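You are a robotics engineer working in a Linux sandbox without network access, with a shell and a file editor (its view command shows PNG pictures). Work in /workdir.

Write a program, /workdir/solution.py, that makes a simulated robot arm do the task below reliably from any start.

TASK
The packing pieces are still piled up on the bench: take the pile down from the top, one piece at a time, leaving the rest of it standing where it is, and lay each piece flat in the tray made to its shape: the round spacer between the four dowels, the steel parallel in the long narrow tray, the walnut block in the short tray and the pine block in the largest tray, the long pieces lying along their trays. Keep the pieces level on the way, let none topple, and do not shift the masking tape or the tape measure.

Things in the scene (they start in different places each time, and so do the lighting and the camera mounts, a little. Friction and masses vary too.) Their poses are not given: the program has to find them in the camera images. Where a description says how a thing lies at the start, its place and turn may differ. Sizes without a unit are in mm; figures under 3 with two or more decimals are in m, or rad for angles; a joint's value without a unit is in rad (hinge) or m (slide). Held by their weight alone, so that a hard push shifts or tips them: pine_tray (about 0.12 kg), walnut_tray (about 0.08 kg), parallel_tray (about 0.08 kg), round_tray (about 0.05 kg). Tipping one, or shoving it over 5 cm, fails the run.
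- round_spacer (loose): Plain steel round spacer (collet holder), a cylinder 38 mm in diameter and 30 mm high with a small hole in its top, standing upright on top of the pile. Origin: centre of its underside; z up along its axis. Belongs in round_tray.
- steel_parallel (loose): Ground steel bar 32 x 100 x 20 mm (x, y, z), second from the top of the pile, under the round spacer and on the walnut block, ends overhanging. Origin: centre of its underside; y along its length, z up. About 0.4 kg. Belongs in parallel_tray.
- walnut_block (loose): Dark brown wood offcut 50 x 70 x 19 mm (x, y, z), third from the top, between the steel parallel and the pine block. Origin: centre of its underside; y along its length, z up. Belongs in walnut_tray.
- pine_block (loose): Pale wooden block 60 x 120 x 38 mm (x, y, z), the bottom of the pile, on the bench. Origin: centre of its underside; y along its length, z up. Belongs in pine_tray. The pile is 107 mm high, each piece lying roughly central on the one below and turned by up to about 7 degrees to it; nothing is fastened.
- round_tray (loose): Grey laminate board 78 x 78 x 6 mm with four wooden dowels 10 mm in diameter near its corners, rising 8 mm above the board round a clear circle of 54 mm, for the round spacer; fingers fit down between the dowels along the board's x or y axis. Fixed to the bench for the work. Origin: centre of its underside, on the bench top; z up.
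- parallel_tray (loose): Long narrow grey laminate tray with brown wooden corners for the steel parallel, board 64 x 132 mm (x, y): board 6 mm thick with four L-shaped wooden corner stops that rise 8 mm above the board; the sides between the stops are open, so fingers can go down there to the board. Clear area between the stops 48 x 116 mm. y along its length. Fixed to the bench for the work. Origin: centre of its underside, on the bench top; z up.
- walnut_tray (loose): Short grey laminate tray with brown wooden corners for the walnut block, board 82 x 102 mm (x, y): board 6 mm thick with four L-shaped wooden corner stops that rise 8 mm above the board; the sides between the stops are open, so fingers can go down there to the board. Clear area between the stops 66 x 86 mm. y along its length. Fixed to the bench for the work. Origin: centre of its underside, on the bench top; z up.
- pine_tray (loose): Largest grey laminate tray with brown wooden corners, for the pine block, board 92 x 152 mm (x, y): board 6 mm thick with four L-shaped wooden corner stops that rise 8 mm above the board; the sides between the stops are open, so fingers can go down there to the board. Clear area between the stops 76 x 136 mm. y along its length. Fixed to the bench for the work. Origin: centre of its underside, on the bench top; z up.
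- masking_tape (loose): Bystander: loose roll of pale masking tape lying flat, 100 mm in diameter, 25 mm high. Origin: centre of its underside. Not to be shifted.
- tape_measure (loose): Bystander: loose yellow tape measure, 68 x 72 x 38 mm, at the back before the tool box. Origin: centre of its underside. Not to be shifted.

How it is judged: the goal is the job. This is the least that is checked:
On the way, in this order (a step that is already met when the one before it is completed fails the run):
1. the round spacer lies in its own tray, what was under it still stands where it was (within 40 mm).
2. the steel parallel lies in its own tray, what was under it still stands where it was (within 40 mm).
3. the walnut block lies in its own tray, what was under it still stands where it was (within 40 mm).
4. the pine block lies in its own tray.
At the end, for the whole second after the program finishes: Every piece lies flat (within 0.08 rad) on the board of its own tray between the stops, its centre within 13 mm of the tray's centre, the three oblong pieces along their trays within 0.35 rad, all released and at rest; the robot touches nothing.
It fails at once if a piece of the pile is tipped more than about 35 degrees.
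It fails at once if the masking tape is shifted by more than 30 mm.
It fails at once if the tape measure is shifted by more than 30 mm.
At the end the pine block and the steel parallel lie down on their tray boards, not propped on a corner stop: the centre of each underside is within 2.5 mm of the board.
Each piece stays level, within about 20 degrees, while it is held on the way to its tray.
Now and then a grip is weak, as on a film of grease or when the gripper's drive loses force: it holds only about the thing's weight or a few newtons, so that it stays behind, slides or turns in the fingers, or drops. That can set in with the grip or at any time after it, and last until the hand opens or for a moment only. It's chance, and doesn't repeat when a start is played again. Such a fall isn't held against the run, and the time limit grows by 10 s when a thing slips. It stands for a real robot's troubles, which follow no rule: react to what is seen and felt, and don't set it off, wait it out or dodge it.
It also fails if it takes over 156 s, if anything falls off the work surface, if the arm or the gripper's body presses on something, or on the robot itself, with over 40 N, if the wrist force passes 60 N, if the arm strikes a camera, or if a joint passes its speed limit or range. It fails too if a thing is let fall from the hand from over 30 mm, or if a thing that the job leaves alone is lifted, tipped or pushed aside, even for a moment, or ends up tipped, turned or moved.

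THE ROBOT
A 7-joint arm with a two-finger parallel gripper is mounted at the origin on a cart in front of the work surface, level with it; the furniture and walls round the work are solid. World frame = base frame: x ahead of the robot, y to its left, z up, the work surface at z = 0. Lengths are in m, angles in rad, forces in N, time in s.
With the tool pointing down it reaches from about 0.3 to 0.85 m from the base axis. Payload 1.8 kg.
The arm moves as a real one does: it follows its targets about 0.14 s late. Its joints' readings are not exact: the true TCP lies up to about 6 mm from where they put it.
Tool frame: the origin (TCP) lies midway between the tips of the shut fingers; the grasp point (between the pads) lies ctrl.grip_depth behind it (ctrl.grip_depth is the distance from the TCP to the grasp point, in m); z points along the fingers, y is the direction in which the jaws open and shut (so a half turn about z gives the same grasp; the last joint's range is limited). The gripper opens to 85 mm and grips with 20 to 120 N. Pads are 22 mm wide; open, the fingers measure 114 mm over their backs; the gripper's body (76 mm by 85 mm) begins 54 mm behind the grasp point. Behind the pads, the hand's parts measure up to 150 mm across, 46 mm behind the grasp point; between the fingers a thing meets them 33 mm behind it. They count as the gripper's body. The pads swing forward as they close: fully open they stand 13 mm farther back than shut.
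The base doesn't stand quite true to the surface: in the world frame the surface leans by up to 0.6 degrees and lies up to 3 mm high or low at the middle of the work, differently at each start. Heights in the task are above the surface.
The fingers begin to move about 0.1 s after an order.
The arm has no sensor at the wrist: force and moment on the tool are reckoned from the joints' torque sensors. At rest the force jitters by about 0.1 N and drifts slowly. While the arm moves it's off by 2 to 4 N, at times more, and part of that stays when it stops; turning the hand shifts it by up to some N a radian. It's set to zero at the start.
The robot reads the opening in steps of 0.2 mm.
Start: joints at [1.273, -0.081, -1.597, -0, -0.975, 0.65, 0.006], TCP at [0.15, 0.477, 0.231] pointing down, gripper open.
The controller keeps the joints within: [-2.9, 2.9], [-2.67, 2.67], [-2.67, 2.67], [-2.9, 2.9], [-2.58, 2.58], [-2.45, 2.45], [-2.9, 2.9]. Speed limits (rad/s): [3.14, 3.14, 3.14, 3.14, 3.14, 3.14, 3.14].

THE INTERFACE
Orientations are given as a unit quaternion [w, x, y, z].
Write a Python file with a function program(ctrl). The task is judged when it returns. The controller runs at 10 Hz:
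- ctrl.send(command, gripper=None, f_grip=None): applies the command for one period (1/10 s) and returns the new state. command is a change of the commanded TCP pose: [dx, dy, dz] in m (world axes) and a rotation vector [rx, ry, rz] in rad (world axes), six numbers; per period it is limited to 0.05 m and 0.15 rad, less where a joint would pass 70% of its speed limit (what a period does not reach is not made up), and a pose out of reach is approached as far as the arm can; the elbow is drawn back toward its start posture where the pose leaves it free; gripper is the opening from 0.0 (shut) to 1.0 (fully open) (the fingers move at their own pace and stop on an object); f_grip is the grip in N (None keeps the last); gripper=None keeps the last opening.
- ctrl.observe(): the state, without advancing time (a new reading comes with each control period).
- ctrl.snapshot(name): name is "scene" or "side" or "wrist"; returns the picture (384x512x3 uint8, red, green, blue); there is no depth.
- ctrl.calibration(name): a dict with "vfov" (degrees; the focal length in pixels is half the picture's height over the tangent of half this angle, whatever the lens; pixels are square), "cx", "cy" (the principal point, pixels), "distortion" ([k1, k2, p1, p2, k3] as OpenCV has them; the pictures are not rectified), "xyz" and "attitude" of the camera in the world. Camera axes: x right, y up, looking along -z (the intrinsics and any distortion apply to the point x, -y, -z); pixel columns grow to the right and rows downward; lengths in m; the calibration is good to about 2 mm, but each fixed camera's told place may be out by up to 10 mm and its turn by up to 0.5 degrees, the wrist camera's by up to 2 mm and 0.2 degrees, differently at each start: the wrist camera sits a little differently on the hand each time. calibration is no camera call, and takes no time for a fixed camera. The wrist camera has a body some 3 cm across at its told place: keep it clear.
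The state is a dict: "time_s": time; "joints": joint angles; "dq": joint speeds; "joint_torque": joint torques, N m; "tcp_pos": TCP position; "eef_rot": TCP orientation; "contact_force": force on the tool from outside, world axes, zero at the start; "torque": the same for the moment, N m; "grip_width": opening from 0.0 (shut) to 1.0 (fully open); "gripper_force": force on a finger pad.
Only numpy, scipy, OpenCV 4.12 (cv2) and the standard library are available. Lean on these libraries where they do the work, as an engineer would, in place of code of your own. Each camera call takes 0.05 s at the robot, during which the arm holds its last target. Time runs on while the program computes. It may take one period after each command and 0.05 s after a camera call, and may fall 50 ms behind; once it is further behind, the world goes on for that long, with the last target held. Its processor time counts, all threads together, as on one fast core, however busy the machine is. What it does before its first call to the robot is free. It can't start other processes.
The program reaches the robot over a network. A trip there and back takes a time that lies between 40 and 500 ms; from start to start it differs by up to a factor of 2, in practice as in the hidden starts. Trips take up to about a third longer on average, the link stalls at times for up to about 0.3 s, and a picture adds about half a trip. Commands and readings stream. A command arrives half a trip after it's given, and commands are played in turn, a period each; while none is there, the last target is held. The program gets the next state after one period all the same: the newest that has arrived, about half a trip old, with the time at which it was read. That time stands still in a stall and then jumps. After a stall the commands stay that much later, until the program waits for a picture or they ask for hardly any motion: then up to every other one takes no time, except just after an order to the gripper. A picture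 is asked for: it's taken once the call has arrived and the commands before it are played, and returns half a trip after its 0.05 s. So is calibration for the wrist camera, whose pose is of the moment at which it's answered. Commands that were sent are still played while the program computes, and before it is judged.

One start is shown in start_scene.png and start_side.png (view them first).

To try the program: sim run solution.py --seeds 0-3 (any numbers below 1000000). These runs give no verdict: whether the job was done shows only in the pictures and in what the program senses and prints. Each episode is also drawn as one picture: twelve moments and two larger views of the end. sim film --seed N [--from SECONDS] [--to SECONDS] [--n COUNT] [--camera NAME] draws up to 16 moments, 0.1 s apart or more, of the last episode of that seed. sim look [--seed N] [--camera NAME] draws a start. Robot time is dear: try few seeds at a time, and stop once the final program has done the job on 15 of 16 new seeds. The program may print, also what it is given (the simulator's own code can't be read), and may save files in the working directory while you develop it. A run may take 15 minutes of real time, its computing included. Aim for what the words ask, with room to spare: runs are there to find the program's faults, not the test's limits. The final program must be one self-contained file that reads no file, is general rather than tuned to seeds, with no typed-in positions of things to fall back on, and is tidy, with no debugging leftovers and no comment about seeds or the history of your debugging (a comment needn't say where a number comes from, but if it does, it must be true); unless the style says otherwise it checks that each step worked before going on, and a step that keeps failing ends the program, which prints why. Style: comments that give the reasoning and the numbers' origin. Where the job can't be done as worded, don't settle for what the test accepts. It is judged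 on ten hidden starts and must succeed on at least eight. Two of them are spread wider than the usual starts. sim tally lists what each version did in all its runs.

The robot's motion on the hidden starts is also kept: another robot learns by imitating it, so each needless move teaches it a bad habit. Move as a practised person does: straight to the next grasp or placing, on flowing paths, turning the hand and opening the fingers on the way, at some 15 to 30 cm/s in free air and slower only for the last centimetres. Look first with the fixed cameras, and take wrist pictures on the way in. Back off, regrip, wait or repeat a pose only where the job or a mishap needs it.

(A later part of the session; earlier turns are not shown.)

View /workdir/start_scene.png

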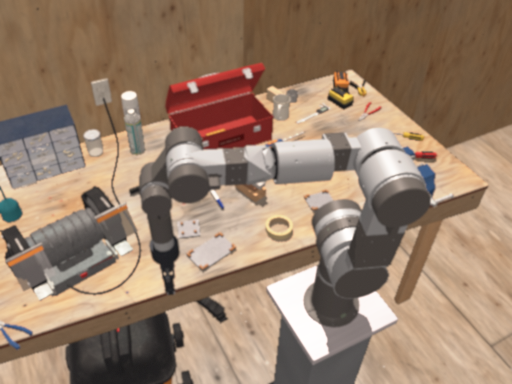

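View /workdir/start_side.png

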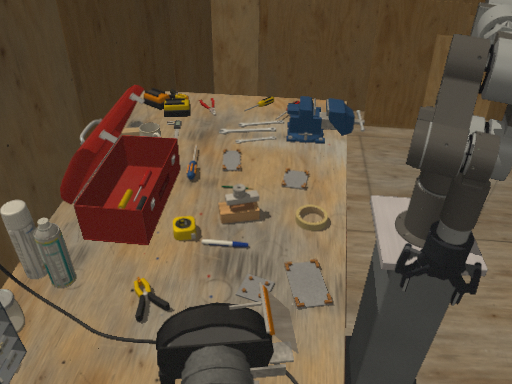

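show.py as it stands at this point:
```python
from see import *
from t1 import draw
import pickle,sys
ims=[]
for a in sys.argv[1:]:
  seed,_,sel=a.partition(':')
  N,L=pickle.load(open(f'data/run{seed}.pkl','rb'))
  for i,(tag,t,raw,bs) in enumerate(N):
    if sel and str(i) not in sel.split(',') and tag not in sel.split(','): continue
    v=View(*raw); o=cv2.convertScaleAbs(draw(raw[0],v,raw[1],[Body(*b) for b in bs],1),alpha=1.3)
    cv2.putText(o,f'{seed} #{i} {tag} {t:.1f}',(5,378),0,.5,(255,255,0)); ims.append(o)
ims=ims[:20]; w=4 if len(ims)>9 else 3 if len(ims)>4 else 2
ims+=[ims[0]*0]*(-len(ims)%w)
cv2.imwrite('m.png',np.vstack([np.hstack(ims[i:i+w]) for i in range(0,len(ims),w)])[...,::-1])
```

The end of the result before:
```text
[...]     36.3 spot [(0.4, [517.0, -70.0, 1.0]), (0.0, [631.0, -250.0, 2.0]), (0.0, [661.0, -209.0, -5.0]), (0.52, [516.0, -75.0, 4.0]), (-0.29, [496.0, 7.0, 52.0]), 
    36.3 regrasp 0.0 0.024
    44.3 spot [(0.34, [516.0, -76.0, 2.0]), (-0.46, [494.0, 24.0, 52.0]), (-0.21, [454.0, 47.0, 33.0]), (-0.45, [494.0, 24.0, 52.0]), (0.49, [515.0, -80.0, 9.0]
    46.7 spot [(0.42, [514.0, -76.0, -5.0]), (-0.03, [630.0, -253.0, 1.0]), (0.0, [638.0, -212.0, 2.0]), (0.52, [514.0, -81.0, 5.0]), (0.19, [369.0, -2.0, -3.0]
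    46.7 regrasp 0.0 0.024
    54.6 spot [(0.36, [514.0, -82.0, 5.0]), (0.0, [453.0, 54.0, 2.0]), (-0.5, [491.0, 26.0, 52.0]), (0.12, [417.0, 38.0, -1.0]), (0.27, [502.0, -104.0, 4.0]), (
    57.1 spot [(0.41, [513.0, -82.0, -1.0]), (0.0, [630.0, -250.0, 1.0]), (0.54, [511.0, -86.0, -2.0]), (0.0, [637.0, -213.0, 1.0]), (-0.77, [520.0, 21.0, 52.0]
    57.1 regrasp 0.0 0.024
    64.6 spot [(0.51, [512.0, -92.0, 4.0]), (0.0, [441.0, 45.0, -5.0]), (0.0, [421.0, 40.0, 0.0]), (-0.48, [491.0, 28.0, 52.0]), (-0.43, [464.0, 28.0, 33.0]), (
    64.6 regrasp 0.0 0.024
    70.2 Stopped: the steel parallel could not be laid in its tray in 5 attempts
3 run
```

```bash
cd /workdir && cat see.py
```

```bash
cd /workdir && cat act.py
```

```bash
cd /workdir && python3 show.py 25:spot; sim tally
```

```text
"""Take the pile of packing pieces down from the top and lay each piece in its tray.

The side camera gives the rough layout. One wrist picture above each grasp and each tray gives
the exact place relative to the hand, so the errors of the joint readings and of the fixed
camera drop out. Things are found by fitting their stated shapes to the picture's tint,
the log ratios red / green and green / blue, which shadows and shading leave almost unchanged.

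Poses are 4 x 4 matrices. A thing's frame has its origin in the middle of its underside, x along
its length and z up. The hand frame is the tool frame turned over, so that its z is up too.
"""
from dataclasses import dataclass, field

import cv2
import numpy as np
from scipy import fft
from scipy.ndimage import gaussian_filter1d
from scipy.spatial.transform import Rotation

cv2.setNumThreads(1)  # all threads' processor time counts, so more of them gain nothing

# ---------------------------------------------------------------------------- shapes

# Length, width and height from the task, in the order in which the pile is taken down.
PIECES = {"round spacer": (0.038, 0.038, 0.030), "steel parallel": (0.100, 0.032, 0.020),
          "walnut block": (0.070, 0.050, 0.019), "pine block": (0.120, 0.060, 0.038)}
SPACER = "round spacer"
# Board length and width from the task; then how far a corner stop reaches along the long and
# the short side, measured in wrist pictures.
TRAYS = {"round spacer": (0.078, 0.078, 0, 0), "steel parallel": (0.132, 0.064, 0.023, 0.014),
         "walnut block": (0.102, 0.082, 0.024, 0.015), "pine block": (0.152, 0.092, 0.028, 0.020)}
BOARD, STOP = 0.006, 0.008  # board thickness; height and thickness of a stop (task)
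# Tints relative to the bench, log(red / green) + log(green / blue) j: medians over wrist pictures.
TINT = {"board": -0.10 - 0.13j, "stop": 0.27 + 0.29j, "round spacer": -0.08 - 0.11j,
        "steel parallel": -0.08 - 0.11j, "walnut block": 0.22 + 0.16j, "pine block": 0.10 + 0.20j}
FLIP = np.diag([1.0, -1.0, -1.0, 1.0])  # half a turn about x


def pose(x=0.0, y=0.0, z=0.0, yaw=0.0):
    return small_move([x, y, z, 0, 0, yaw])


def small_move(six):
    """The pose made of a shift and a rotation vector."""
    m = np.eye(4)
    m[:3, :3], m[:3, 3] = cv2.Rodrigues(np.array(six[3:], float))[0], six[:3]
    return m


def as_six(m):
    return np.r_[m[:3, 3], Rotation.from_matrix(m[:3, :3]).as_rotvec()]


def from_quaternion(xyz, wxyz):
    return small_move([*xyz, *Rotation.from_quat(np.roll(wxyz, -1)).as_rotvec()])


def apply(m, points):
    return points @ m[:3, :3].T + m[:3, 3]


def yaw_of(m):
    return np.arctan2(m[1, 0], m[0, 0])


def wrap(angle):
    return (angle + np.pi) % (2 * np.pi) - np.pi


def box(xs, ys, zs):
    """Every combination: the corners of a box, or the points of a grid."""
    return np.array([(x, y, z) for x in xs for y in ys for z in zs])


def cylinder(x, y, radius, zs, sides):
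    angles = np.linspace(0, 2 * np.pi, sides, endpoint=False)
    return np.array([(x + radius * np.cos(a), y + radius * np.sin(a), z) for a in angles for z in zs])


@dataclass(eq=False)
class Body:
    """Convex parts (corner points, tint), listed from the bottom up, and where they are."""
    parts: list
    pose: np.ndarray = field(default_factory=pose)
    symmetry: float = np.pi  # the turn after which it looks the same; 0 for a round thing

    @property
    def xy(self):
        return self.pose[:2, 3]


def make_piece(name):
    length, width, height = PIECES[name]
    if name == SPACER:
        return Body([(cylinder(0, 0, width / 2, (0, height), 24), TINT[name])], symmetry=0)
    return Body([(box((-length / 2, length / 2), (-width / 2, width / 2), (0, height)), TINT[name])])


def make_tray(name):
    length, width, along, across = TRAYS[name]
    x, y, zs = length / 2, width / 2, (BOARD, BOARD + STOP)
    if name == SPACER:
        d = (0.027 + 0.005) / np.sqrt(2)  # 10 mm dowels round a clear circle of 54 mm
        corner = [cylinder(d, d, 0.005, zs, 10)]
    else:
        corner = [box((x - along, x), (y - STOP, y), zs), box((x - STOP, x), (y - across, y), zs)]
    stops = [(part * (sx, sy, 1), TINT["stop"]) for sx in (-1, 1) for sy in (-1, 1) for part in corner]
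    return Body([(box((-x, x), (-y, y), (0, BOARD)), TINT["board"])] + stops,
                symmetry=np.pi / 2 if name == SPACER else np.pi)


def height_in_pile(name):
    names = list(PIECES)
    return sum(PIECES[below][2] for below in names[names.index(name) + 1:])


def make_pile():
    """The whole pile as one body, squarely stacked: near enough for a first search."""
    return Body([(points + (0, 0, height_in_pile(name)), tint)
                 for name in reversed(PIECES) for points, tint in make_piece(name).parts])


def tip_retreat(width):
    """How far the fingertips stand behind the TCP. They swing on a link; its length and offset
    are chosen to give the task's 13 mm at full opening."""
    return 0.0572 - np.sqrt(0.0575 ** 2 - (width / 2 - 0.0055) ** 2)


def hand_outline(width):
    """Boxes, in the hand frame, that generously cover what the wrist camera sees of the hand."""
    tip, y = tip_retreat(width), width / 2
    boxes = [box((-0.02, 0.02), (-0.1, 0.1), (0.08, 0.11))]
    for s in (-1, 1):
        boxes += [box((-0.013, 0.013), (s * (y - 0.002), s * (y + 0.018)), (tip - 0.002, tip + 0.04)),
                  box((-0.016, 0.016), (s * (y - 0.008), s * (y + 0.04)), (tip + 0.04, tip + 0.08))]
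    return boxes


# ---------------------------------------------------------------------------- pictures

def warmth(tint):
    """One number that runs from grey to wood brown."""
    return (tint.real + tint.imag) / 2


def fill_hull(canvas, pixels, value):
    hull = cv2.convexHull(np.round(pixels * 16).astype(np.int32))
    cv2.fillConvexPoly(canvas, hull, value, shift=4)


def sample(image, pixels):
    pixels = pixels.astype(np.float32)
    return cv2.remap(image, pixels[..., 0], pixels[..., 1], cv2.INTER_LINEAR, borderMode=cv2.BORDER_REPLICATE)


class View:
    """A rectified picture, as tint and log brightness, with the pose it was taken from."""

    def __init__(self, picture, calibration, camera_pose, hidden=()):
        rows, columns = picture.shape[:2]
        self.focal = rows / 2 / np.tan(np.radians(calibration["vfov"]) / 2)
        self.centre = np.array([calibration["cx"], calibration["cy"]])
        self.lens = np.array([[self.focal, 0, self.centre[0]], [0, self.focal, self.centre[1]], [0, 0, 1]])
        picture = cv2.undistort(picture, self.lens, np.asarray(calibration["distortion"], float))
        self.eye = camera_pose[:3, 3]
        self.from_world = np.linalg.inv(camera_pose @ FLIP)
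        # The blur and the offset of 3 grey levels keep the noise in deep shadow from blowing up.
        logs = cv2.log(cv2.GaussianBlur(picture.astype(np.float32), (0, 0), 0.6) + 3)
        red, green = logs[..., 0] - logs[..., 1], logs[..., 1] - logs[..., 2]
        self.yellowness = green - red
        # On brightly lit wood the red channel clips. Where it doesn't, the first ratio is at least
        # about half the second, so that serves as its lower bound.
        self.tint = np.dstack([np.maximum(red, 0.5 * green), green])
        self.warmth = (self.tint[..., 0] + green) / 2
        self.brightness = np.ascontiguousarray(logs[..., 1])
        self.clear = np.zeros((rows, columns), np.uint8)
        self.clear[3:-3, 3:-3] = 1
        for points in hidden:
            fill_hull(self.clear, self.project(points), 0)

    def project(self, points):
        q = apply(self.from_world, points)
        return self.centre + self.focal * q[..., :2] / np.maximum(q[..., 2:], 0.01)

    def tint_at(self, pixels):
        return sample(self.tint, pixels).view(np.complex64)[..., 0]

    def bench_tint(self):
        """Most of a wrist picture is bench."""
        return complex(*np.median(self.tint[::6, ::6][self.clear[::6, ::6] > 0], axis=0))

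    def shows(self, xy, margin):
        """Whether some of the bench within margin of this place may be in the picture."""
        ring = cylinder(*xy, margin, (0,), 8)
        pixels = self.project(ring)
        return bool(np.all(pixels.max(0) > 0) and np.all(pixels.min(0) < self.clear.shape[::-1]))

    def paint(self, bodies):
        """Number each pixel by the part seen there, 0 for the bench. The cameras look down, so
        painting the bodies from the bottom up puts the right one in front."""
        labels, tints = np.zeros(self.clear.shape, np.uint8), [0.0]
        for body in bodies:
            for points, tint in body.parts:
                fill_hull(labels, self.project(apply(body.pose, points)), len(tints))
                tints.append(tint)
        return labels, np.array(tints)

    def uncovered(self, bodies):
        """1 where the picture shows neither the hand nor these bodies, else 0."""
        return np.float32(self.clear * (self.paint(bodies)[0] == 0))

    def from_above(self, low, high, step, z, covered=()):
        """The warmth on the plane at height z, relative to the bench; 0 where it isn't seen."""
        size = np.ceil((high - low) / step).astype(int) + 1
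        # Sampled twice as finely and averaged down, so that small parts aren't skipped over.
        grid = np.array([[step / 2, 0, low[0] - step / 4], [0, step / 2, low[1] - step / 4], [0, 0, z], [0, 0, 1]])
        warp = self.lens @ self.from_world[:3] @ grid
        flags = cv2.WARP_INVERSE_MAP | cv2.INTER_LINEAR
        flat, seen = (cv2.resize(cv2.warpPerspective(image, warp, 2 * size, flags=flags), size,
                                 interpolation=cv2.INTER_AREA)
                      for image in (self.warmth, self.uncovered(covered)))
        seen = seen > 0.9
        flat -= np.median(flat[seen]) if seen.any() else 0
        # Anything far redder or bluer than the things sought (tool box, vice) is left out too.
        foreign = cv2.dilate(np.uint8(seen & ((flat < -0.33) | (flat > 0.5))), np.ones((3, 3))) > 0
        return np.where(seen & ~foreign, np.clip(flat, -0.22, 0.35), 0).astype(np.float32)


def search(view, body, low, high, yaws, step, covered=()):
    """Slide the body's expected look over the view from above, with its origin between the
    corners low and high. Returns the best distinct matches as (correlation, pose)."""
    top = max(points[:, 2].max() for points, _ in body.parts)
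    plane = min(top, 0.04) / 2
    eye = view.eye - np.r_[(low + high) / 2, 0]

    def flatten(points, yaw):  # where the points appear on the plane, in steps from the origin
        p = apply(pose(yaw=yaw), points)
        return (eye[:2] + (p - eye)[:, :2] * (eye[2] - plane) / (eye[2] - p[:, 2:])) / step

    outlines = [[flatten(points, yaw) for points, _ in body.parts] for yaw in yaws]
    rim = round(0.012 / step)  # a strip of bench round the body belongs to its look
    corners = np.vstack([part for parts in outlines for part in parts])
    first, last = np.floor(corners.min(0)) - rim - 1, np.ceil(corners.max(0)) + rim + 1
    size = (last - first + 1).astype(int)[::-1]
    flat = view.from_above(low + first * step, high + last * step, step, plane, covered)
    shape = [fft.next_fast_len(n, real=True) for n in flat.shape]
    values, squares = fft.rfft2([flat, flat * flat], shape)
    rows, columns = flat.shape - size + 1
    scores = []
    for parts in outlines:
        # Drawn three times finer and averaged down, as the stops are only a few steps wide.
        fine, mask = np.zeros(size * 3, np.float32), np.zeros(size, np.uint8)
        for outline, (_, tint) in zip(parts, body.parts):
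            fill_hull(fine, (outline - first) * 3 + 1, warmth(tint))
            fill_hull(mask, outline - first, 1)
        mask = cv2.dilate(mask, np.ones((3, 3)), iterations=rim).astype(np.float32)
        look = cv2.GaussianBlur(cv2.resize(fine, size[::-1], interpolation=cv2.INTER_AREA), (0, 0), 0.6)
        count = mask.sum()
        look = (look - look.sum() / count) * mask
        of_look, of_mask = fft.rfft2([look, mask], shape).conj()
        product, total, energy = (fft.irfft2(spectrum, shape)[:rows, :columns] for spectrum
                                  in (values * of_look, values * of_mask, squares * of_mask))
        # The floor on the variance keeps faint wood grain of the right shape from matching.
        power = (look * look).sum()
        scores.append(product / np.sqrt(power * np.maximum(energy - total ** 2 / count, 0.5 * power)))
    best, which = np.max(scores, 0), np.argmax(scores, 0)
    peaks = np.argwhere(best == cv2.dilate(best, np.ones((3, 3)), iterations=3 * rim))
    peaks = sorted(peaks, key=lambda p: -best[tuple(p)])[:4]
    return [(best[r, c], pose(low[0] + c * step, low[1] + r * step, 0, yaws[which[r, c]])) for r, c in peaks]


def all_yaws(body):
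    return np.arange(0, body.symmetry or 0.1, np.radians(10))


def trace(view, body, corners):
    """Points every 3 pixels round the outline of some corners, and their outward normals."""
    pixels = view.project(apply(body.pose, corners))
    hull = cv2.convexHull(pixels.astype(np.float32), returnPoints=False)[:, 0]
    after = np.roll(hull, -1)
    sides = pixels[after] - pixels[hull]
    lengths = np.linalg.norm(sides, axis=1) + 1e-9
    reach = np.r_[0, np.cumsum(lengths)]
    along = np.linspace(0, reach[-1], int(np.clip(reach[-1] / 3, 4, 300)), endpoint=False) + 0.5
    side = np.minimum(np.searchsorted(reach, along) - 1, len(hull) - 1)
    share = ((along - reach[side]) / lengths[side])[:, None]
    points = corners[hull[side]] * (1 - share) + corners[after[side]] * share
    return points, (sides[:, ::-1] * (1, -1) / lengths[:, None])[side]


def visible_edges(view, scene, bodies):
    """For each body, points on its visible edges (body frame), their outward normals in the
    picture, and the step in tint to expect from outside to inside."""
    labels, tints = view.paint(scene)
    labels[view.clear == 0] = 255

    def either_side(body, points, normals):
        spots = view.project(apply(body.pose, points))
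        probes = np.round(spots[:, None] + normals[:, None] * np.array([[-2], [2]])).astype(int)
        return labels[probes[..., 1].clip(0, labels.shape[0] - 1), probes[..., 0].clip(0, labels.shape[1] - 1)].T

    edges, label = {}, 0
    for body in scene:
        found, is_piece = [], len(body.parts) == 1
        for corners, tint in body.parts:
            label += 1
            if body not in bodies:
                continue
            points, normals = trace(view, body, corners)
            inside, outside = either_side(body, points, normals)
            keep = (inside == label) & (outside < label)
            contrast = tint - tints[np.where(keep, outside, 0)]
            keep &= (contrast != 0) | is_piece  # no edge where a stop's two arms join
            found.append((points[keep], normals[keep], contrast[keep]))
            if is_piece:  # left out, the edge between top and side would pass for the outline
                points, normals = trace(view, body, corners[corners[:, 2] > 0])
                keep = np.all(either_side(body, points, normals) == label, axis=0)
                found.append((points[keep], normals[keep], np.zeros(keep.sum())))
        if found:
            edges[body] = [np.concatenate(column) for column in zip(*found)]
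    return edges


def edge_strength(view, spots, normals, contrast, half):
    """How much the picture looks like the expected edge at the spots, about 1 for a clear one.
    Brightness counts little, because shadows have edges too. Only between like tints, as of steel
    and a board or the bench's grey stains, must it do most of the work."""
    inner, outer = spots - half * normals, spots + half * normals
    step = view.tint_at(inner) - view.tint_at(outer)
    bright = np.abs(sample(view.brightness, inner) - sample(view.brightness, outer))
    along = (step * np.complex64(np.exp(-1j * np.angle(contrast)))).real
    tinted = along / (np.abs(along) + 0.1) + 0.5 * bright / (bright + 0.3)
    either = bright + 1.5 * np.abs(step)
    return np.where(np.abs(contrast) > 0.15, tinted, either / (either + 0.25))


def steps(span, step):
    """From about -span to span, through 0."""
    return np.arange(-round(span / step), round(span / step) + 1) * step


def outline_scores(view, scene, body, shifts, turns, half):
    """How well the body's outline lies on edges after each turn (rows) and shift (columns) in its
    own frame. The turns must be small, as the visible outline is worked out only once."""
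    points, normals, contrast = visible_edges(view, scene, [body])[body]
    if len(points) < 10:
        return np.zeros((len(turns), len(shifts)))
    thin = slice(None, None, len(points) // 60 + 1)
    points, normals, contrast = points[thin], normals[thin], contrast[thin]
    scores = []
    for turn in turns:
        spots = view.project(apply(body.pose, apply(pose(yaw=turn), points) + shifts[:, None]))
        scores.append(edge_strength(view, spots, normals, contrast, half).mean(1))
    return np.array(scores)


def grid_fit(view, scene, body, x=0.0, y=0.0, z=0.0, yaw=0.0, step=0.002):
    """Move the body to the best pose within these spans, in steps that fine_fit can bridge."""
    shifts = box(steps(x, step), steps(y, step), steps(z, 0.003))
    turns = steps(yaw if body.symmetry else 0, 0.05)
    scores = outline_scores(view, scene, body, shifts, turns, 2.5)
    if scores.any():
        turn, shift = np.unravel_index(np.argmax(scores), scores.shape)
        body.pose = body.pose @ pose(*shifts[shift], turns[turn])


def rim_fit(view, spacer, x, y, step=0.001, covered=()):
    """Move the spacer, within these spans, to where the circles on its top lie best on edges and
    all within them is grey. On the steel bar its outline hardly shows in tint, so even faint
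    steps in brightness count here. Returns the score."""
    diameter, _, height = PIECES[SPACER]
    shifts, ring = box(steps(x, step), steps(y, step), [0]), cylinder(0, 0, 1, (height,), 36)

    def circle(radius):
        return view.project(apply(spacer.pose, shifts[:, None] + ring * (radius, radius, 1)))

    face = circle(diameter / 2 - 0.002)
    warm = warmth(view.tint_at(face) - view.bench_tint())
    scores = -1.5 * np.mean((warm > 0.03) | (warm < -0.3) | (sample(view.uncovered(covered), face) < 0.5), axis=1)
    for radius, weight in ((diameter / 2, 1.0), (0.0055, 0.4)):  # the hole is 11 mm in the pictures
        inner, outer = circle(radius - 0.0008), circle(radius + 0.0008)
        edge = (np.abs(sample(view.brightness, inner) - sample(view.brightness, outer))
                + np.abs(view.tint_at(inner) - view.tint_at(outer)))
        scores += weight * np.mean(edge / (edge + 0.1), axis=1)
    spacer.pose = spacer.pose @ pose(*shifts[scores.argmax()])
    return scores.max()


def fine_fit(view, scene, freedom, common_height=1e-5):
    """Pull the outlines onto the nearest edges by robust Gauss-Newton steps. freedom gives each
    body's six prior deviations, common_height that of a height shared by all of them. Returns for
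    each body the share of its visible outline that lies on an edge."""
    bodies = list(freedom)
    start = [body.pose for body in bodies]
    prior = 1 / np.r_[np.ravel([freedom[body] for body in bodies]), common_height].clip(1e-5) ** 2
    state, support = np.zeros(len(prior)), {}
    for reach in (6, 4, 3, 2.5, 2):  # pixels
        offsets = np.arange(-reach, reach + 0.1, 0.5)
        normal_matrix, gradient = np.diag(prior), -prior * state
        edges = visible_edges(view, scene, bodies)
        for i, body in enumerate(bodies):
            points, normals, contrast = edges[body]
            support[body] = 0.0
            if len(points) < 10:
                continue
            to_camera = view.from_world @ body.pose
            q = apply(to_camera, points)
            spots = view.project(apply(body.pose, points))[:, None] + offsets[:, None] * normals[:, None]
            strength = edge_strength(view, spots, normals[:, None], contrast[:, None], 1.0)
            peak = strength.max(1)
            crest = np.exp((strength - peak[:, None]) / 0.04)
            miss = crest @ offsets / crest.sum(1)
            support[body] = np.mean((peak > 0.3) & (np.abs(miss) < 1.3))
            # Neighbouring points share their errors, so eight of them count as one measurement.
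            weight = (peak - 0.15).clip(0, 0.5) / (1 + (3 * miss / reach) ** 2) / 8 / 0.5 ** 2
            slope = np.c_[normals, -(normals * q[:, :2]).sum(1) / q[:, 2]] * view.focal / q[:, 2:]
            slope = slope @ to_camera[:3, :3]
            jacobian = np.zeros((len(points), len(state)))
            jacobian[:, 6 * i:6 * i + 6] = np.c_[slope, np.cross(points, slope)]
            jacobian[:, -1] = slope[:, 2]
            normal_matrix += (jacobian.T * weight) @ jacobian
            gradient += (jacobian.T * weight) @ miss
        state += np.linalg.solve(normal_matrix, gradient)
        for i, body in enumerate(bodies):
            body.pose = pose(z=state[-1]) @ start[i] @ small_move(state[6 * i:6 * i + 6])
    return support


def hunt(view, body, centre, span):
    """Try a stray piece at every yaw and place within span of centre. Returns the likeliest poses."""
    shifts, matches = box(steps(0.04, 0.004), steps(0.04, 0.004), [0]), []
    for tile in box(steps(span - 0.035, 0.07), steps(span - 0.035, 0.07), [0]):
        for yaw in all_yaws(body):
            body.pose = pose(*(centre + tile), yaw)
            scores = outline_scores(view, [body], body, shifts, [0.0], 3.0)[0]
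            matches.append((scores.max(), body.pose @ pose(*shifts[scores.argmax()])))
    best = []
    for score, place in sorted(matches, key=lambda match: -match[0]):
        if score > 0 and len(best) < 5 and all(np.linalg.norm(place[:, 3] - other[:, 3]) > 0.008 for other in best):
            best.append(place)
    return best


def sharpness(view, scene, body):
    """The mean strength of the edges under a fitted body's outline."""
    points, normals, contrast = visible_edges(view, scene, [body])[body]
    if len(points) < 10:
        return 0.0
    return edge_strength(view, view.project(apply(body.pose, points))[None], normals, contrast, 1.5).mean()


def likeness(view, scene, body):
    """How well a fitted piece explains the picture: its sharpness, less a penalty for the
    share of its face that has the wrong colour."""
    face = (view.paint([body])[0] > 0) & (view.clear > 0)
    whole = cv2.contourArea(cv2.convexHull(np.float32(view.project(apply(body.pose, body.parts[0][0])))))
    if face.sum() <= 0.8 * whole:  # a corner of almost anything would match
        return 0.0
    tints = cv2.blur(view.tint, (5, 5))[face] @ (1, 1j) - view.bench_tint()
    nearest = np.min([np.abs(tints - TINT[name]) for name in PIECES], axis=0)
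    own = np.abs(tints - body.parts[0][1])
    wrong = np.mean((own > 0.17) | (own > nearest))
    return sharpness(view, scene, body) - 0.5 * wrong
```

```text


# ---------------------------------------------------------------------------- the arm

PERIOD, FULL_OPENING = 0.1, 0.085  # task
SPEED, ACCELERATION = 0.28, 0.7  # in free air; the task asks for 0.15 to 0.3 m/s
METRES_PER_RADIAN = 0.24  # a turn counts as this much path: 0.12 rad a period at most, of 0.15 allowed
INNER_RADIUS = 0.33  # the arm reaches no nearer to its base than about 0.3 m
WRIST_TURN = 2.4  # how far the last joint is planned to turn; the rest of its 2.9 rad is for corrections
START = pose(0.15, 0.477, 0.231, 1.273 - 0.006)  # task; the yaw is the first joint less the last
# The part of the bench that is searched, and that is free of the tool box and the machines.
BENCH_LOW, BENCH_HIGH = np.array([0.26, -0.44]), np.array([0.78, 0.44])
# Over seven times the weight of the steel bar, the heaviest piece, and still so little that a
# piece that comes down on something too early can give between the pads.
GRIP_FORCE = 30.0


class Failure(Exception):
    """A step that cannot be made to work."""


def coordinates(hand):
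    """Place and yaw of a hand pose; the hand always points down. The last joint's angle is about
    the bearing from the base less the yaw, so counted from the bearing it never passes its limit."""
    bearing = np.arctan2(hand[1, 3], hand[0, 3])
    return np.r_[hand[:3, 3], METRES_PER_RADIAN * (bearing + wrap(yaw_of(hand) - bearing))]


def from_coordinates(c):
    return pose(*c[:3], c[3] / METRES_PER_RADIAN)


def raised(hand, z):
    """The same pose, but no lower than z."""
    return pose(z=max(0.0, z - hand[2, 3])) @ hand


def trajectory(poses, landing, creep):
    """One hand pose a period along the given ones, with rounded corners and a smooth speed.
    A landing slows down over the last centimetres and goes its last creep metres at 12 mm/s."""
    corners = [coordinates(p) for p in poses]
    a, b = corners[-2:]
    line = b[:2] - a[:2]
    share = -(a[:2] @ line) / (line @ line + 1e-9)
    nearest = a + share * (b - a)
    if 0.15 < share < 0.85 and np.hypot(*nearest[:2]) < INNER_RADIUS:  # bend round the base
        nearest[:2] *= (INNER_RADIUS + 0.01) / np.hypot(*nearest[:2])
        corners.insert(-1, nearest)
    path, t = [corners[0]], np.linspace(0, 1, 12)[:, None]
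    for before, corner, after in zip(corners, corners[1:], corners[2:]):
        enter, leave = (corner + (end - corner) * min(0.5, 0.08 / (np.linalg.norm(end - corner) + 1e-9))
                        for end in (before, after))
        path.extend((1 - t) ** 2 * enter + 2 * t * (1 - t) * corner + t ** 2 * leave)
    path = np.array(path + [corners[-1]])
    distance = np.r_[0, np.cumsum(np.linalg.norm(np.diff(path, axis=0), axis=1))]
    s = np.linspace(0, distance[-1], 300)
    middle = (s[1:] + s[:-1]) / 2
    left = s[-1] - middle
    speed = np.minimum(SPEED, np.sqrt(2 * ACCELERATION * np.minimum(middle, left)) + 1e-6)
    # The joints break loose one after another, so a sudden start would jerk the hand sideways.
    speed = np.minimum(speed, 0.015 + 5.0 * middle)
    if landing:
        speed = np.minimum(speed, 0.012 + 3.0 * (left - creep).clip(0))
    times = np.r_[0, np.cumsum(np.diff(s) / speed)]
    # Smoothing the progress takes the jerk out of the start and the stop.
    progress = np.interp(np.arange(0, times[-1] + 2 * PERIOD, PERIOD), times, s)
    progress = gaussian_filter1d(progress, 0.7, mode="nearest", radius=1)[1:]
    progress[-1] = s[-1]
    return [from_coordinates(c) for c in np.transpose([np.interp(progress, distance, axis) for axis in path.T])]


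class Arm:
    """Moves the hand through absolute poses and takes the wrist pictures."""

    def __init__(self, ctrl):
        self.ctrl = ctrl
        # The wrist camera's told pose follows the joint readings, so asking once is enough.
        self.calibration = ctrl.calibration("wrist")
        self.state = ctrl.observe()
        camera = from_quaternion(self.calibration["xyz"], self.calibration["attitude"])
        self.mount = np.linalg.inv(self.hand) @ camera
        # Commands are relative to the commanded pose. The first readings sag up to 9 mm below it.
        self.target = START

    @property
    def hand(self):
        return from_quaternion(self.state["tcp_pos"], self.state["eef_rot"]) @ FLIP

    @property
    def width(self):
        return self.state["grip_width"] * FULL_OPENING

    @property
    def firm(self):
        return self.state["gripper_force"] > 0.75 * GRIP_FORCE

    def step(self, target=None, opening=None):
        target = self.target if target is None else target
        command = np.r_[target[:3, 3] - self.target[:3, 3], as_six(target @ np.linalg.inv(self.target))[3:]]
        gripper = None if opening is None else min(1.0, opening / FULL_OPENING)
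        self.state = self.ctrl.send(command, gripper=gripper, f_grip=GRIP_FORCE)
        self.target = target

    def move(self, *poses, opening=None, stop=lambda: False):
        """Go through the poses in free air, setting the opening once the fingers are clear of
        what they have left. If stop() turns true, brake and return False."""
        start = self.target
        for target in trajectory([start, *poses], landing=False, creep=0):
            stride = coordinates(target) - coordinates(self.target)
            if opening is not None and np.linalg.norm(target[:3, 3] - start[:3, 3]) > 0.04:
                self.step(target, opening)
                opening = None
            else:
                self.step(target)
            if stop():
                for share in (0.6, 0.25):
                    self.step(from_coordinates(coordinates(self.target) + share * stride))
                return False
        if opening is not None:
            self.step(opening=opening)
        return True

    def land(self, *poses, opening=None, creep=0.0, stop=lambda: False):
        """Come down through the poses. Returns False if stop() turns true or the hand is held up
        by 12 N, three times the force's error in motion (7 N while creeping). The commands run
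        ahead of the arm, so it is then called back to the height at which that was felt."""
        free = self.state["contact_force"][2]
        for target in trajectory([self.target, *poses], landing=True, creep=creep):
            self.step(target, opening)
            opening = None
            creeping = self.hand[2, 3] - poses[-1][2, 3] < creep
            if stop() or self.state["contact_force"][2] - free > (7 if creeping else 12):
                self.step(raised(self.target, min(self.hand[2, 3], self.target[2, 3] + 0.03)))
                return False
        return True

    def look(self):
        """A wrist picture. The arm runs 0.14 s late, so it first gets a period to arrive."""
        self.step()
        picture = self.ctrl.snapshot("wrist")
        self.state = self.ctrl.observe()
        hand = self.hand
        if np.linalg.norm(hand[:3, 3] - self.target[:3, 3]) > 0.012:
            self.target = hand  # far more than the usual 1 to 4 mm: a command was cut short
        hidden = [apply(hand, part) for part in hand_outline(self.width)]
        return View(picture, self.calibration, hand @ self.mount, hidden)

    def best_turn(self, hand, symmetry):
        """Of the poses that grasp alike, the one that takes little turning, keeps the last joint
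        near its middle and does not swing the camera out over the machines beside the work."""
        now, bearing = coordinates(self.target)[-1], np.arctan2(hand[1, 3], hand[0, 3])

        def cost(option):
            joint, camera = abs(wrap(yaw_of(option) - bearing)), (option @ self.mount)[:2, 3]
            outside = camera[0] > BENCH_HIGH[0] or not BENCH_LOW[1] < camera[1] < BENCH_HIGH[1]
            turn = abs(coordinates(option)[-1] - now) / METRES_PER_RADIAN
            return turn + 0.3 * joint + 5 * outside + 100 * (joint > WRIST_TURN)

        return min((hand @ pose(yaw=turn) for turn in np.arange(0, 6.28, symmetry)), key=cost)

    def nearest_turn(self, hand, symmetry):
        """Of the poses that grasp alike, the one nearest to the hand's present yaw."""
        return hand @ pose(yaw=symmetry * round(wrap(yaw_of(self.target) - yaw_of(hand)) / symmetry))

    def way_up(self, z):
        """The way straight up to height z, if the hand is lower."""
        return [raised(self.target, z)] if self.target[2, 3] < z - 0.005 else []


# ---------------------------------------------------------------------------- the job

PILE = "pile"
# Hand poses from which the wrist camera sees a third of the bench each. The first lies on the way
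# in and shows the strip that the grinder hides from the side camera.
LOOKOUTS = [pose(0.49, y, 0.27, 1.3) for y in (0.29, 0.0, -0.29)]
# Fingertip height over a piece's underside. Heights are seen to about 3 mm, so this keeps the
# tips off what it lies on, and off the dowels, and leaves at least 11 mm of pad on the piece.
TIP_HEIGHT = {"round spacer": 0.011, "steel parallel": 0.0075, "walnut block": 0.0075, "pine block": 0.014}
PLAY = 0.024  # how much wider than a piece the fingers come down; the pine block leaves no more
RELEASE_PLAY = 0.015  # enough for the few mm that the hand strays sideways as it starts to rise
CLEAR_HEIGHT = 0.06  # clears the 38 mm tape measure and the filled trays
SUPPORTED = 0.55  # right fits have about 0.9 of their outline on edges, wrong ones 0.1 to 0.5
ATTEMPTS = 5


def tiles(low, high, size):
    counts = np.ceil((high - low) / size).astype(int)
    span = (high - low) / counts
    return [(low + span * index, low + span * index + span) for index in np.ndindex(*counts)]


def level(m):
    return pose(*m[:3, 3], yaw_of(m))


def flat_freedom(body, height):
    """Prior deviations of a body that lies flat."""
    return 0.01, 0.01, height, 0, 0, 0.1 if body.symmetry else 0


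def grasp_pose(name, place):
    return level(place) @ pose(z=TIP_HEIGHT[name] - tip_retreat(PIECES[name][1]))


def heights_at(points, bodies):
    """The top of the bodies over each point, or -1 where there is none."""
    heights = np.full(len(points), -1.0)
    for body in bodies:
        for corners, _ in body.parts:
            corners = apply(body.pose, corners)
            hull = cv2.convexHull(np.float32(corners[:, :2]))
            inside = [cv2.pointPolygonTest(hull, (x, y), False) >= 0 for x, y, _ in points.tolist()]
            heights[inside] = np.maximum(heights[inside], corners[:, 2].max())
    return heights


class Job:
    def __init__(self, ctrl):
        self.ctrl = ctrl
        self.pieces = {name: make_piece(name) for name in PIECES}
        self.things = {**{name: make_tray(name) for name in PIECES}, PILE: make_pile()}
        self.found = set()  # things with a pose
        self.measured = set()  # those whose pose comes from the wrist camera
        self.side_corrected = False
        self.faltered = False  # whether the grip has felt weak on the present way to a tray
        self.stacked = list(reversed(PIECES))  # pieces in the pile, from the bottom up
        self.read_layout()
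        self.arm = Arm(ctrl)

    # -- finding the pile and the trays

    def candidates(self, view, key, covered=()):
        body = self.things[key]
        # A tall thing looks different from place to place, so the pile is sought tile by tile.
        size, step = (0.3 * view.eye[2] + 0.04, 0.006) if key == PILE else (1.0, 0.004)
        matches = [match for low, high in tiles(BENCH_LOW, BENCH_HIGH, size)
                   if view.shows((low + high) / 2, margin=np.linalg.norm(high - low) / 2)
                   for match in search(view, body, low, high, all_yaws(body), step, covered=covered)]
        return sorted(matches, key=lambda match: -match[0])

    def near(self, place):
        """The found things that a thing at this place would overlap."""
        return {key for key in self.found if np.linalg.norm(self.things[key].xy - place[:2, 3]) < 0.075}

    def read_layout(self):
        """Take the clear matches in the side picture, best first and each place only once. In
        sample pictures, trays in full view scored from 0.63 and the pile from 0.84. The scene
        camera would add little, as the arm stands between it and the work."""
        calibration = self.ctrl.calibration("side")
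        camera = from_quaternion(calibration["xyz"], calibration["attitude"])
        view = View(self.ctrl.snapshot("side"), calibration, camera)
        matches = [(score, key, place) for key in self.things for score, place in self.candidates(view, key)
                   if score > (0.8 if key == PILE else 0.6)]
        for _, key, place in sorted(matches, key=lambda match: -match[0]):
            if key not in self.found and not self.near(place):
                self.things[key].pose = place
                self.found.add(key)

    def confirm(self, key, place):
        """Record a wrist measurement. The side camera's error is much the same all over the
        bench, so the first thing that both have seen also corrects the others."""
        if key in self.found - self.measured and not self.side_corrected:
            shift = place[:3, 3] - self.things[key].pose[:3, 3]
            for other in self.found - self.measured:
                self.things[other].pose = pose(*shift) @ self.things[other].pose
            self.side_corrected = True
        self.found -= self.near(place) - self.measured
        self.things[key].pose = place
        self.found.add(key)
        self.measured.add(key)

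    def forget(self, key):
        self.found.discard(key)
        self.measured.discard(key)

    def fit_pile(self, view, place=None):
        """Fit the stacked pieces, from a rough pose of the pile or else from where they were."""
        scene = [self.pieces[name] for name in self.stacked]
        if place is not None:
            for name in self.stacked:
                self.pieces[name].pose = place @ pose(z=height_in_pile(name))
        blocks = scene[:3]
        grid_fit(view, scene, blocks[-1], x=0.022, y=0.016, yaw=0.25)
        # The half hidden ones are sought only where the task allows: roughly central under the
        # one above and turned by up to 7 degrees. Further off they would take its edges for theirs.
        for lower, upper in reversed(list(zip(blocks, blocks[1:]))):
            lower.pose = pose(*upper.xy, lower.pose[2, 3], yaw_of(upper.pose))
            grid_fit(view, scene, lower, x=0.012, y=0.008, yaw=0.15)
        freedom = {block: flat_freedom(block, 0) for block in blocks}
        if SPACER in self.stacked:
            spacer = scene[-1]
            spacer.pose = blocks[-1].pose @ pose(z=PIECES[self.stacked[-2]][2])
            rim_fit(view, spacer, x=0.03, y=0.012)
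            freedom[spacer] = (0.0005, 0.0005, 0, 0, 0, 0)
        support = fine_fit(view, scene, freedom, common_height=0.005)
        print('pile', [(np.round(b.pose[:3,3]*1e3,1).tolist(), round(np.degrees(yaw_of(b.pose)),1), round(support[b],2)) for b in scene])  #DEV
        note(view, scene, 'pile')  #DEV
< truncated lines 298-370 >
...ax(self.pile_top() + 0.055, 0.1))
        arm.move(*arm.way_up(0.085), arm.best_turn(hover, np.pi), opening=PIECES[name][1] + PLAY)
        return self.fit_pile(arm.look())

    # -- moving a piece

    def holding(self, name):
        """The pads give about 1 mm; without the piece the fingers shut."""
        return abs(self.arm.width - PIECES[name][1]) < 0.005

    def grip(self, name):
        """Shut the fingers. Returns whether they hold the piece firmly, once they have stopped."""
        arm, still = self.arm, 0
        arm.step(opening=0.0)
        for _ in range(25):
            width, time = arm.width, arm.state["time_s"]
            arm.step()
            if arm.state["time_s"] > time and width - arm.width < 0.0005:
                if self.holding(name) and arm.firm:
                    return True
                still += arm.state["gripper_force"] > 1 or arm.width < PIECES[name][1]
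                if still >= 3:
                    break
        return False

    def await_opening(self, opening):
        """See that the fingers have opened as they were told."""
        for _ in range(20):
            if self.arm.width > min(opening, FULL_OPENING) - 0.003:
                return
            self.arm.step()
        raise Failure("the fingers do not open")

    def pick(self, name, hand, play=PLAY, stray=False):
        """Come down round the piece and grip it. Returns its pose in the hand, or None."""
        arm, piece = self.arm, self.pieces[name]
        _, width, height = PIECES[name]
        above = raised(hand, piece.pose[2, 3] + height + 0.02)
        if stray:  # come in over everything, and feel for what the picture may have missed
            above = raised(above, max(CLEAR_HEIGHT, self.pile_top()) + 0.04)
        landed = arm.land(above, hand, opening=width + play, creep=0.012 if stray else 0.0)
        if not landed and arm.target[2, 3] + tip_retreat(width) > piece.pose[2, 3] + height - 0.006:
            return None  # held up too high to get the pads on the piece
        for _ in range(2):
            if self.grip(name):
                # The jaws centre and square the piece; along them it stays where it was.
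                x, _, z = (np.linalg.inv(arm.hand) @ piece.pose)[:3, 3]
                print('grasp offset', np.round((np.linalg.inv(arm.hand) @ piece.pose)[:3, 3]*1e3,1), round(arm.width*1e3,1))  #DEV
                return pose(x, 0, z)
            weak = self.holding(name)
            arm.step(opening=width + play)
            self.await_opening(width + play)
            if not weak:
                break
            print(f"The grip on the {name} is weak; gripping again.")
        return None

    def measure_held(self, view, name, scene, grasp):
        """The piece's pose in the hand, and whether it is seen to sit as it was gripped. A swing
        between the pads cannot be told well from here, and a wrong guess would tilt the piece, so
        the hand stays level and a swung piece is left to right itself on the board."""
        piece, hand = self.pieces[name], self.arm.hand

        def fit(start, x, z):
            piece.pose = hand @ start
            # The camera sits up to 2 mm off its told place, which this close is several pixels.
            grid_fit(view, scene, piece, x=x, y=0.002, z=z, step=0.001)
            freedom = (0.004, 0.002, 0.0015, 0, 0, 0.01 if piece.symmetry else 0)
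            support = fine_fit(view, scene, {piece: freedom})[piece]
            return sharpness(view, scene, piece), support, np.linalg.inv(hand) @ piece.pose

        sharp, support, seen = fit(grasp, x=0.003, z=0)
        sure = support > SUPPORTED
        if name != SPACER:  # the spacer's round outline says too little about a slide
            slid = fit(pose(z=-0.006) @ grasp, x=0.016, z=0.006)
            if slid[0] > sharp + 0.04:  # clearly better, not just by noise
                (_, support, seen), sure = slid, False
        if support < SUPPORTED:
            seen = grasp
        print('held', np.round(as_six(seen)*1e3,1), (round(float(support),2), sure))  #DEV
        piece.pose = hand @ seen
        return seen, sure

    def carry(self, name, grasp):
        """Take the piece over its tray and measure the tray. Returns the picture, or None if the
        piece is lost on the way; its pose is then where that happened."""
        arm, piece, tray = self.arm, self.pieces[name], self.things[name]

        def lost():
            self.faltered |= not arm.firm
            if self.holding(name):
                piece.pose = arm.hand @ grasp
            return not self.holding(name)

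        height = max(CLEAR_HEIGHT, self.pile_top() + 0.015) - grasp[2, 3]
        for _ in range(3):
            # Stopping 8 mm short lets the camera see the near stops past the end of the piece.
            hover = raised(arm.best_turn(level(tray.pose), tray.symmetry) @ pose(x=-0.008), height)
            lift = raised(arm.target, max(arm.target[2, 3] + 0.04, height + 0.01))
            if not arm.move(lift, hover, stop=lost):
                return None
            view = arm.look()
            if lost():
                return None
            seen = Body(tray.parts, tray.pose)
            grid_fit(view, [seen, piece], seen, x=0.024, y=0.024, yaw=0.15)
            support = fine_fit(view, [seen, piece], {seen: flat_freedom(seen, 0.004)})[seen]
            print('tray', np.round((seen.pose[:3,3]-tray.pose[:3,3])*1e3,1), np.round(seen.pose[:3,3]*1e3,1), round(support,2))  #DEV
            if support > SUPPORTED:
                self.confirm(name, seen.pose)
                return view
            note(view, [seen, piece], 'notray')  #DEV
            self.forget(name)
            self.scan(view, [piece])
            if not self.find([name], held=piece, grasp=grasp):
                break
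        raise Failure(f"cannot find the tray for the {name}")

    def place(self, name, grasp):
        """Carry the piece to its tray and lay it down. Returns whether it is seen lying there."""
        arm, piece, tray = self.arm, self.pieces[name], self.things[name]
        self.faltered = False
        view = self.carry(name, grasp)
        if view is None:
            return False
        scene = [tray, piece]
        grasp, sure = self.measure_held(view, name, scene, grasp)
        note(view, scene, 'tray')  #DEV
        # Aiming half a millimetre high sets it down without pressing: the arm yields 1 mm to 6 N.
        seat = arm.nearest_turn(tray.pose, tray.symmetry) @ pose(z=BOARD)
        hand = pose(z=0.0005) @ seat @ np.linalg.inv(grasp)
        # A piece that may have slid hangs lower, so the last stretch is then felt out.
        creep = 0.0 if sure and not self.faltered else 0.015
        arm.land(pose(z=0.025) @ hand, hand, creep=creep, stop=lambda: not self.holding(name))
        piece.pose = seat
        if not self.holding(name):
            return False
        # The picture is taken while the fingers open, so this check costs no extra stop.
        opening = PIECES[name][1] + RELEASE_PLAY
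        arm.step(opening=opening)
        view = arm.look()
        self.await_opening(opening)
        grid_fit(view, scene, piece, x=0.008, y=0.006, yaw=0.05)
        support = fine_fit(view, scene, {body: flat_freedom(body, 0.002) for body in scene})
        print('seat', np.round(as_six(np.linalg.inv(tray.pose) @ piece.pose)*1e3)[[0,1,2,5]], [round(v,2) for v in support.values()])  #DEV
        note(view, scene, 'seat')  #DEV
        return support[piece] > SUPPORTED and self.seated(name)

    def seated(self, name):
        """Whether the piece lies on its board, within the stops to the 1.5 mm that can be seen.
        On a stop it would be 4 to 8 mm higher."""
        piece, tray = self.pieces[name], self.things[name]
        relative = np.linalg.inv(tray.pose) @ piece.pose
        outline = apply(relative, piece.parts[0][0])[:, :2]
        if name == SPACER:
            excess = np.linalg.norm(outline, axis=1).max() - 0.027
        else:
            excess = (np.abs(outline) - np.array(TRAYS[name][:2]) / 2 + STOP).max()
        return excess < 0.0015 and abs(relative[2, 3] - BOARD) < 0.0035

    # -- mishaps

    def others(self, name):
        """Everything known besides this piece, from the bottom up."""
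        trays = [self.things[key] for key in PIECES if key in self.found]
        return trays + [self.pieces[key] for key in reversed(PIECES) if key != name]

    def floor(self, name, place):
        """The height of what is known to be under a place."""
        nearest = min(self.measured, key=lambda key: np.linalg.norm(self.things[key].xy - place[:2, 3]))
        return max(self.things[nearest].pose[2, 3], heights_at(place[None, :3, 3], self.others(name))[0])

    def fits_near(self, view, name, centre, span, covered):
        """Scored poses for a stray piece that lies about flat, within span of centre and at about
        its height. In recorded pictures the right pose scored from 0.6, wrong ones mostly under 0.5."""
        piece = self.pieces[name]
        if name == SPACER:
            piece.pose = centre
            rim_fit(view, piece, span, span, step=max(0.001, span / 70), covered=covered)
            piece.pose = raised(piece.pose, min(self.floor(name, piece.pose), centre[2, 3] + BOARD + STOP))
            score = rim_fit(view, piece, 0.006, 0.006, covered=covered)
            return [(score - 0.15, piece.pose)]  # the offset brings it to the blocks' scale
        fits = []
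        for place in [centre] + hunt(view, piece, centre[:3, 3], span):
            piece.pose = place
            scene = sorted(self.others(name) + [piece], key=lambda body: body.pose[2, 3] + 0.02 * (body is piece))
            grid_fit(view, scene, piece, x=0.012, y=0.008, z=0.006, yaw=0.15)
            fine_fit(view, scene, {piece: flat_freedom(piece, 0.008)})
            # A wrong shape can be made to fit by a wrong height, so an odd height counts against it.
            floor = self.floor(name, piece.pose)
            odd = max(0.0, abs(piece.pose[2, 3] - floor) - 0.008)
            fits.append((likeness(view, scene, piece) - 8 * odd, raised(piece.pose, floor - 0.001)))
        return fits

    def spot(self, view, name, around, span):
        """Look for a stray piece on the bench near a place, and on what is left of the pile."""
        pile, stack = self.things[PILE], [self.pieces[key] for key in self.stacked]
        fits = self.fits_near(view, name, pose(*around, pile.pose[2, 3]), span, stack)
        if stack and np.linalg.norm(around - pile.xy) < span + 0.05:
            fits += self.fits_near(view, name, stack[-1].pose @ pose(z=PIECES[self.stacked[-1]][2]), 0.04, [])
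        print('spot', [(round(float(s),2), np.round(p[:3,3]*1e3).tolist()) for s, p in fits])  #DEV
        score, self.pieces[name].pose = max(fits, key=lambda fit: fit[0])
        note(view, [self.pieces[name]], 'spot')  #DEV
        return score > 0.5

    def relocate(self, name):
        """Go above where the piece was last known and find it. Returns the picture."""
        arm, last = self.arm, self.pieces[name].pose
        around = last[:2, 3]
        for z, span in ((0.17, 0.105), (0.3, 0.175)):
            hover = arm.best_turn(pose(*around, z, yaw_of(last)), np.pi)
            arm.move(*arm.way_up(max(CLEAR_HEIGHT, self.pile_top()) + 0.05), hover, opening=FULL_OPENING)
            view = arm.look()
            if self.spot(view, name, around, span):
                return view
        raise Failure(f"the {name} is not to be seen lying flat near where it was lost")

    def plan_regrasp(self, view, name):
        """A hand pose and finger play with room for the fingers beside a stray piece: the one that
        must be raised least, with a slight preference for a central grip and for little turning."""
        piece, width = self.pieces[name], PIECES[name][1]
        hand = self.arm.best_turn(grasp_pose(name, piece.pose), np.pi)
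        if name == SPACER:
            upright = pose(*hand[:3, 3], yaw_of(self.arm.target))
            options = [(abs(turn) * 0.001, self.arm.best_turn(upright @ pose(yaw=turn), np.pi))
                       for turn in steps(1.5, 0.3)]
        else:
            options = [(abs(x) * 0.1, hand @ pose(x=x)) for x in steps(PIECES[name][0] / 5, 0.007)]
        bench_yellow, plans = np.median(view.yellowness[view.clear > 0]), []
        for effort, option in options:
            for play in (PLAY, PLAY / 2):
                # Fingers are 22 by 15 mm; the links, 40 mm higher, stand out 35 mm from the pads.
                y = (width + play) / 2
                points = np.vstack([box(steps(0.013, 0.0065), side * (y + np.array(out)), [z]) for side in (-1, 1)
                                    for out, z in (((-0.004, 0.002, 0.009, 0.016), 0.0), ((0.025, 0.036), 0.04))])
                world = apply(option, points)
                heights = heights_at(world, self.others(name))
                # The masking tape and the tape measure are the yellow things.
                yellow = sample(view.yellowness, view.project(world * (1, 1, 0) + (0, 0, 0.02))[None])[0]
                heights[yellow > bench_yellow + 0.14] = 0.038
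                rise = max(0.0, (heights + 0.003 - world[:, 2] - tip_retreat(width)).max())
                plans.append((rise + effort + 0.002 * (play < PLAY), rise, option, play))
        _, rise, option, play = min(plans, key=lambda plan: plan[0])
        print('regrasp', round(rise*1e3,1), play)  #DEV
        if TIP_HEIGHT[name] + rise > PIECES[name][2] - 0.004:
            raise Failure(f"there is no room for the fingers beside the {name}")
        return pose(z=rise) @ option, play

    # -- the whole job

    def transfer(self, name):
        """Move the top piece of the pile to its tray."""
        if name == SPACER:
            self.approach_spacer()
        standing = name == SPACER or self.approach_block(name)
        self.stacked.remove(name)
        grasp = None
        if standing:
            grasp = self.pick(name, self.arm.nearest_turn(grasp_pose(name, self.pieces[name].pose), np.pi))
        for _ in range(ATTEMPTS):
            if grasp is not None and self.place(name, grasp):
                return
            print(f"The {name} is not in its tray; looking for it.")
            view = self.relocate(name)
            if self.seated(name):
                return
            grasp = self.pick(name, *self.plan_regrasp(view, name), stray=True)
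        raise Failure(f"the {name} could not be laid in its tray in {ATTEMPTS} attempts")

    def run(self):
        for name in PIECES:
            self.transfer(name)
            offset = np.linalg.norm(self.pieces[name].xy - self.things[name].xy)
            print(f"The {name} lies in its tray, {offset * 1000:.0f} mm off centre.")
        self.arm.move(raised(self.arm.target, 0.09))


def program(ctrl):
    try:
        Job(ctrl).run()
    except Failure as failure:
        print("Stopped:", failure)
    else:
        print("Done.")
```

```text
version 1, probe.py: 1 runs, on seeds 0; peak wrist force 1 N, highest fall 0 mm, largest shift of a thing to be left alone 0 mm
version 2, probe.py: 2 runs, on seeds 0-1; peak wrist force 1 N, highest fall 0 mm, largest shift of a thing to be left alone 0 mm
version 3, grab.py: 24 runs, on seeds 0-23; peak wrist force 1 N, highest fall 0 mm, largest shift of a thing to be left alone 0 mm
version 4, dev.py: 2 runs, on seeds 0-1; peak wrist force 19 N, highest fall 0 mm, largest shift of a thing to be left alone 0 mm
version 5, dev.py: 5 runs, on seeds 1-5; peak wrist force 19 N, highest fall 0 mm, largest shift of a thing to be left alone 0 mm
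version 6, dev.py: 6 runs, on seeds 6-11; peak wrist force 27 N, highest fall 1 mm, largest shift of a thing to be left alone 0 mm
version 7, dev.py: 4 runs, on seeds 12-15; peak wrist force 8 N, highest fall 72 mm, largest shift of a thing to be left alone 0 mm
version 8, dev.py: 3 runs, on seeds 16-18; peak wrist force 8 N, highest fall 66 mm, largest shift of a thing to be left alone 9 mm
version 9, dev.py: 4 runs, on seeds 19-22; peak wrist force 9 N, highest fall 1 mm, largest shift of a thing to be left alone 0 mm
version 10, solution.py as it stands: 8 runs, on seeds 100-107; peak wrist force 43 N, highest fall 1 mm, largest shift of a thing to be left alone 0 mm
version 11, dev.py: 2 runs, on seeds 104-105; peak wrist force 8 N, highest fall 0 mm, largest shift of a thing to be left alone 0 mm
version 12, dev.py: 3 runs, on seeds 23-25; peak wrist force 27 N, highest fall 47 mm, largest shift of a thing to be left alone 6 mm
```

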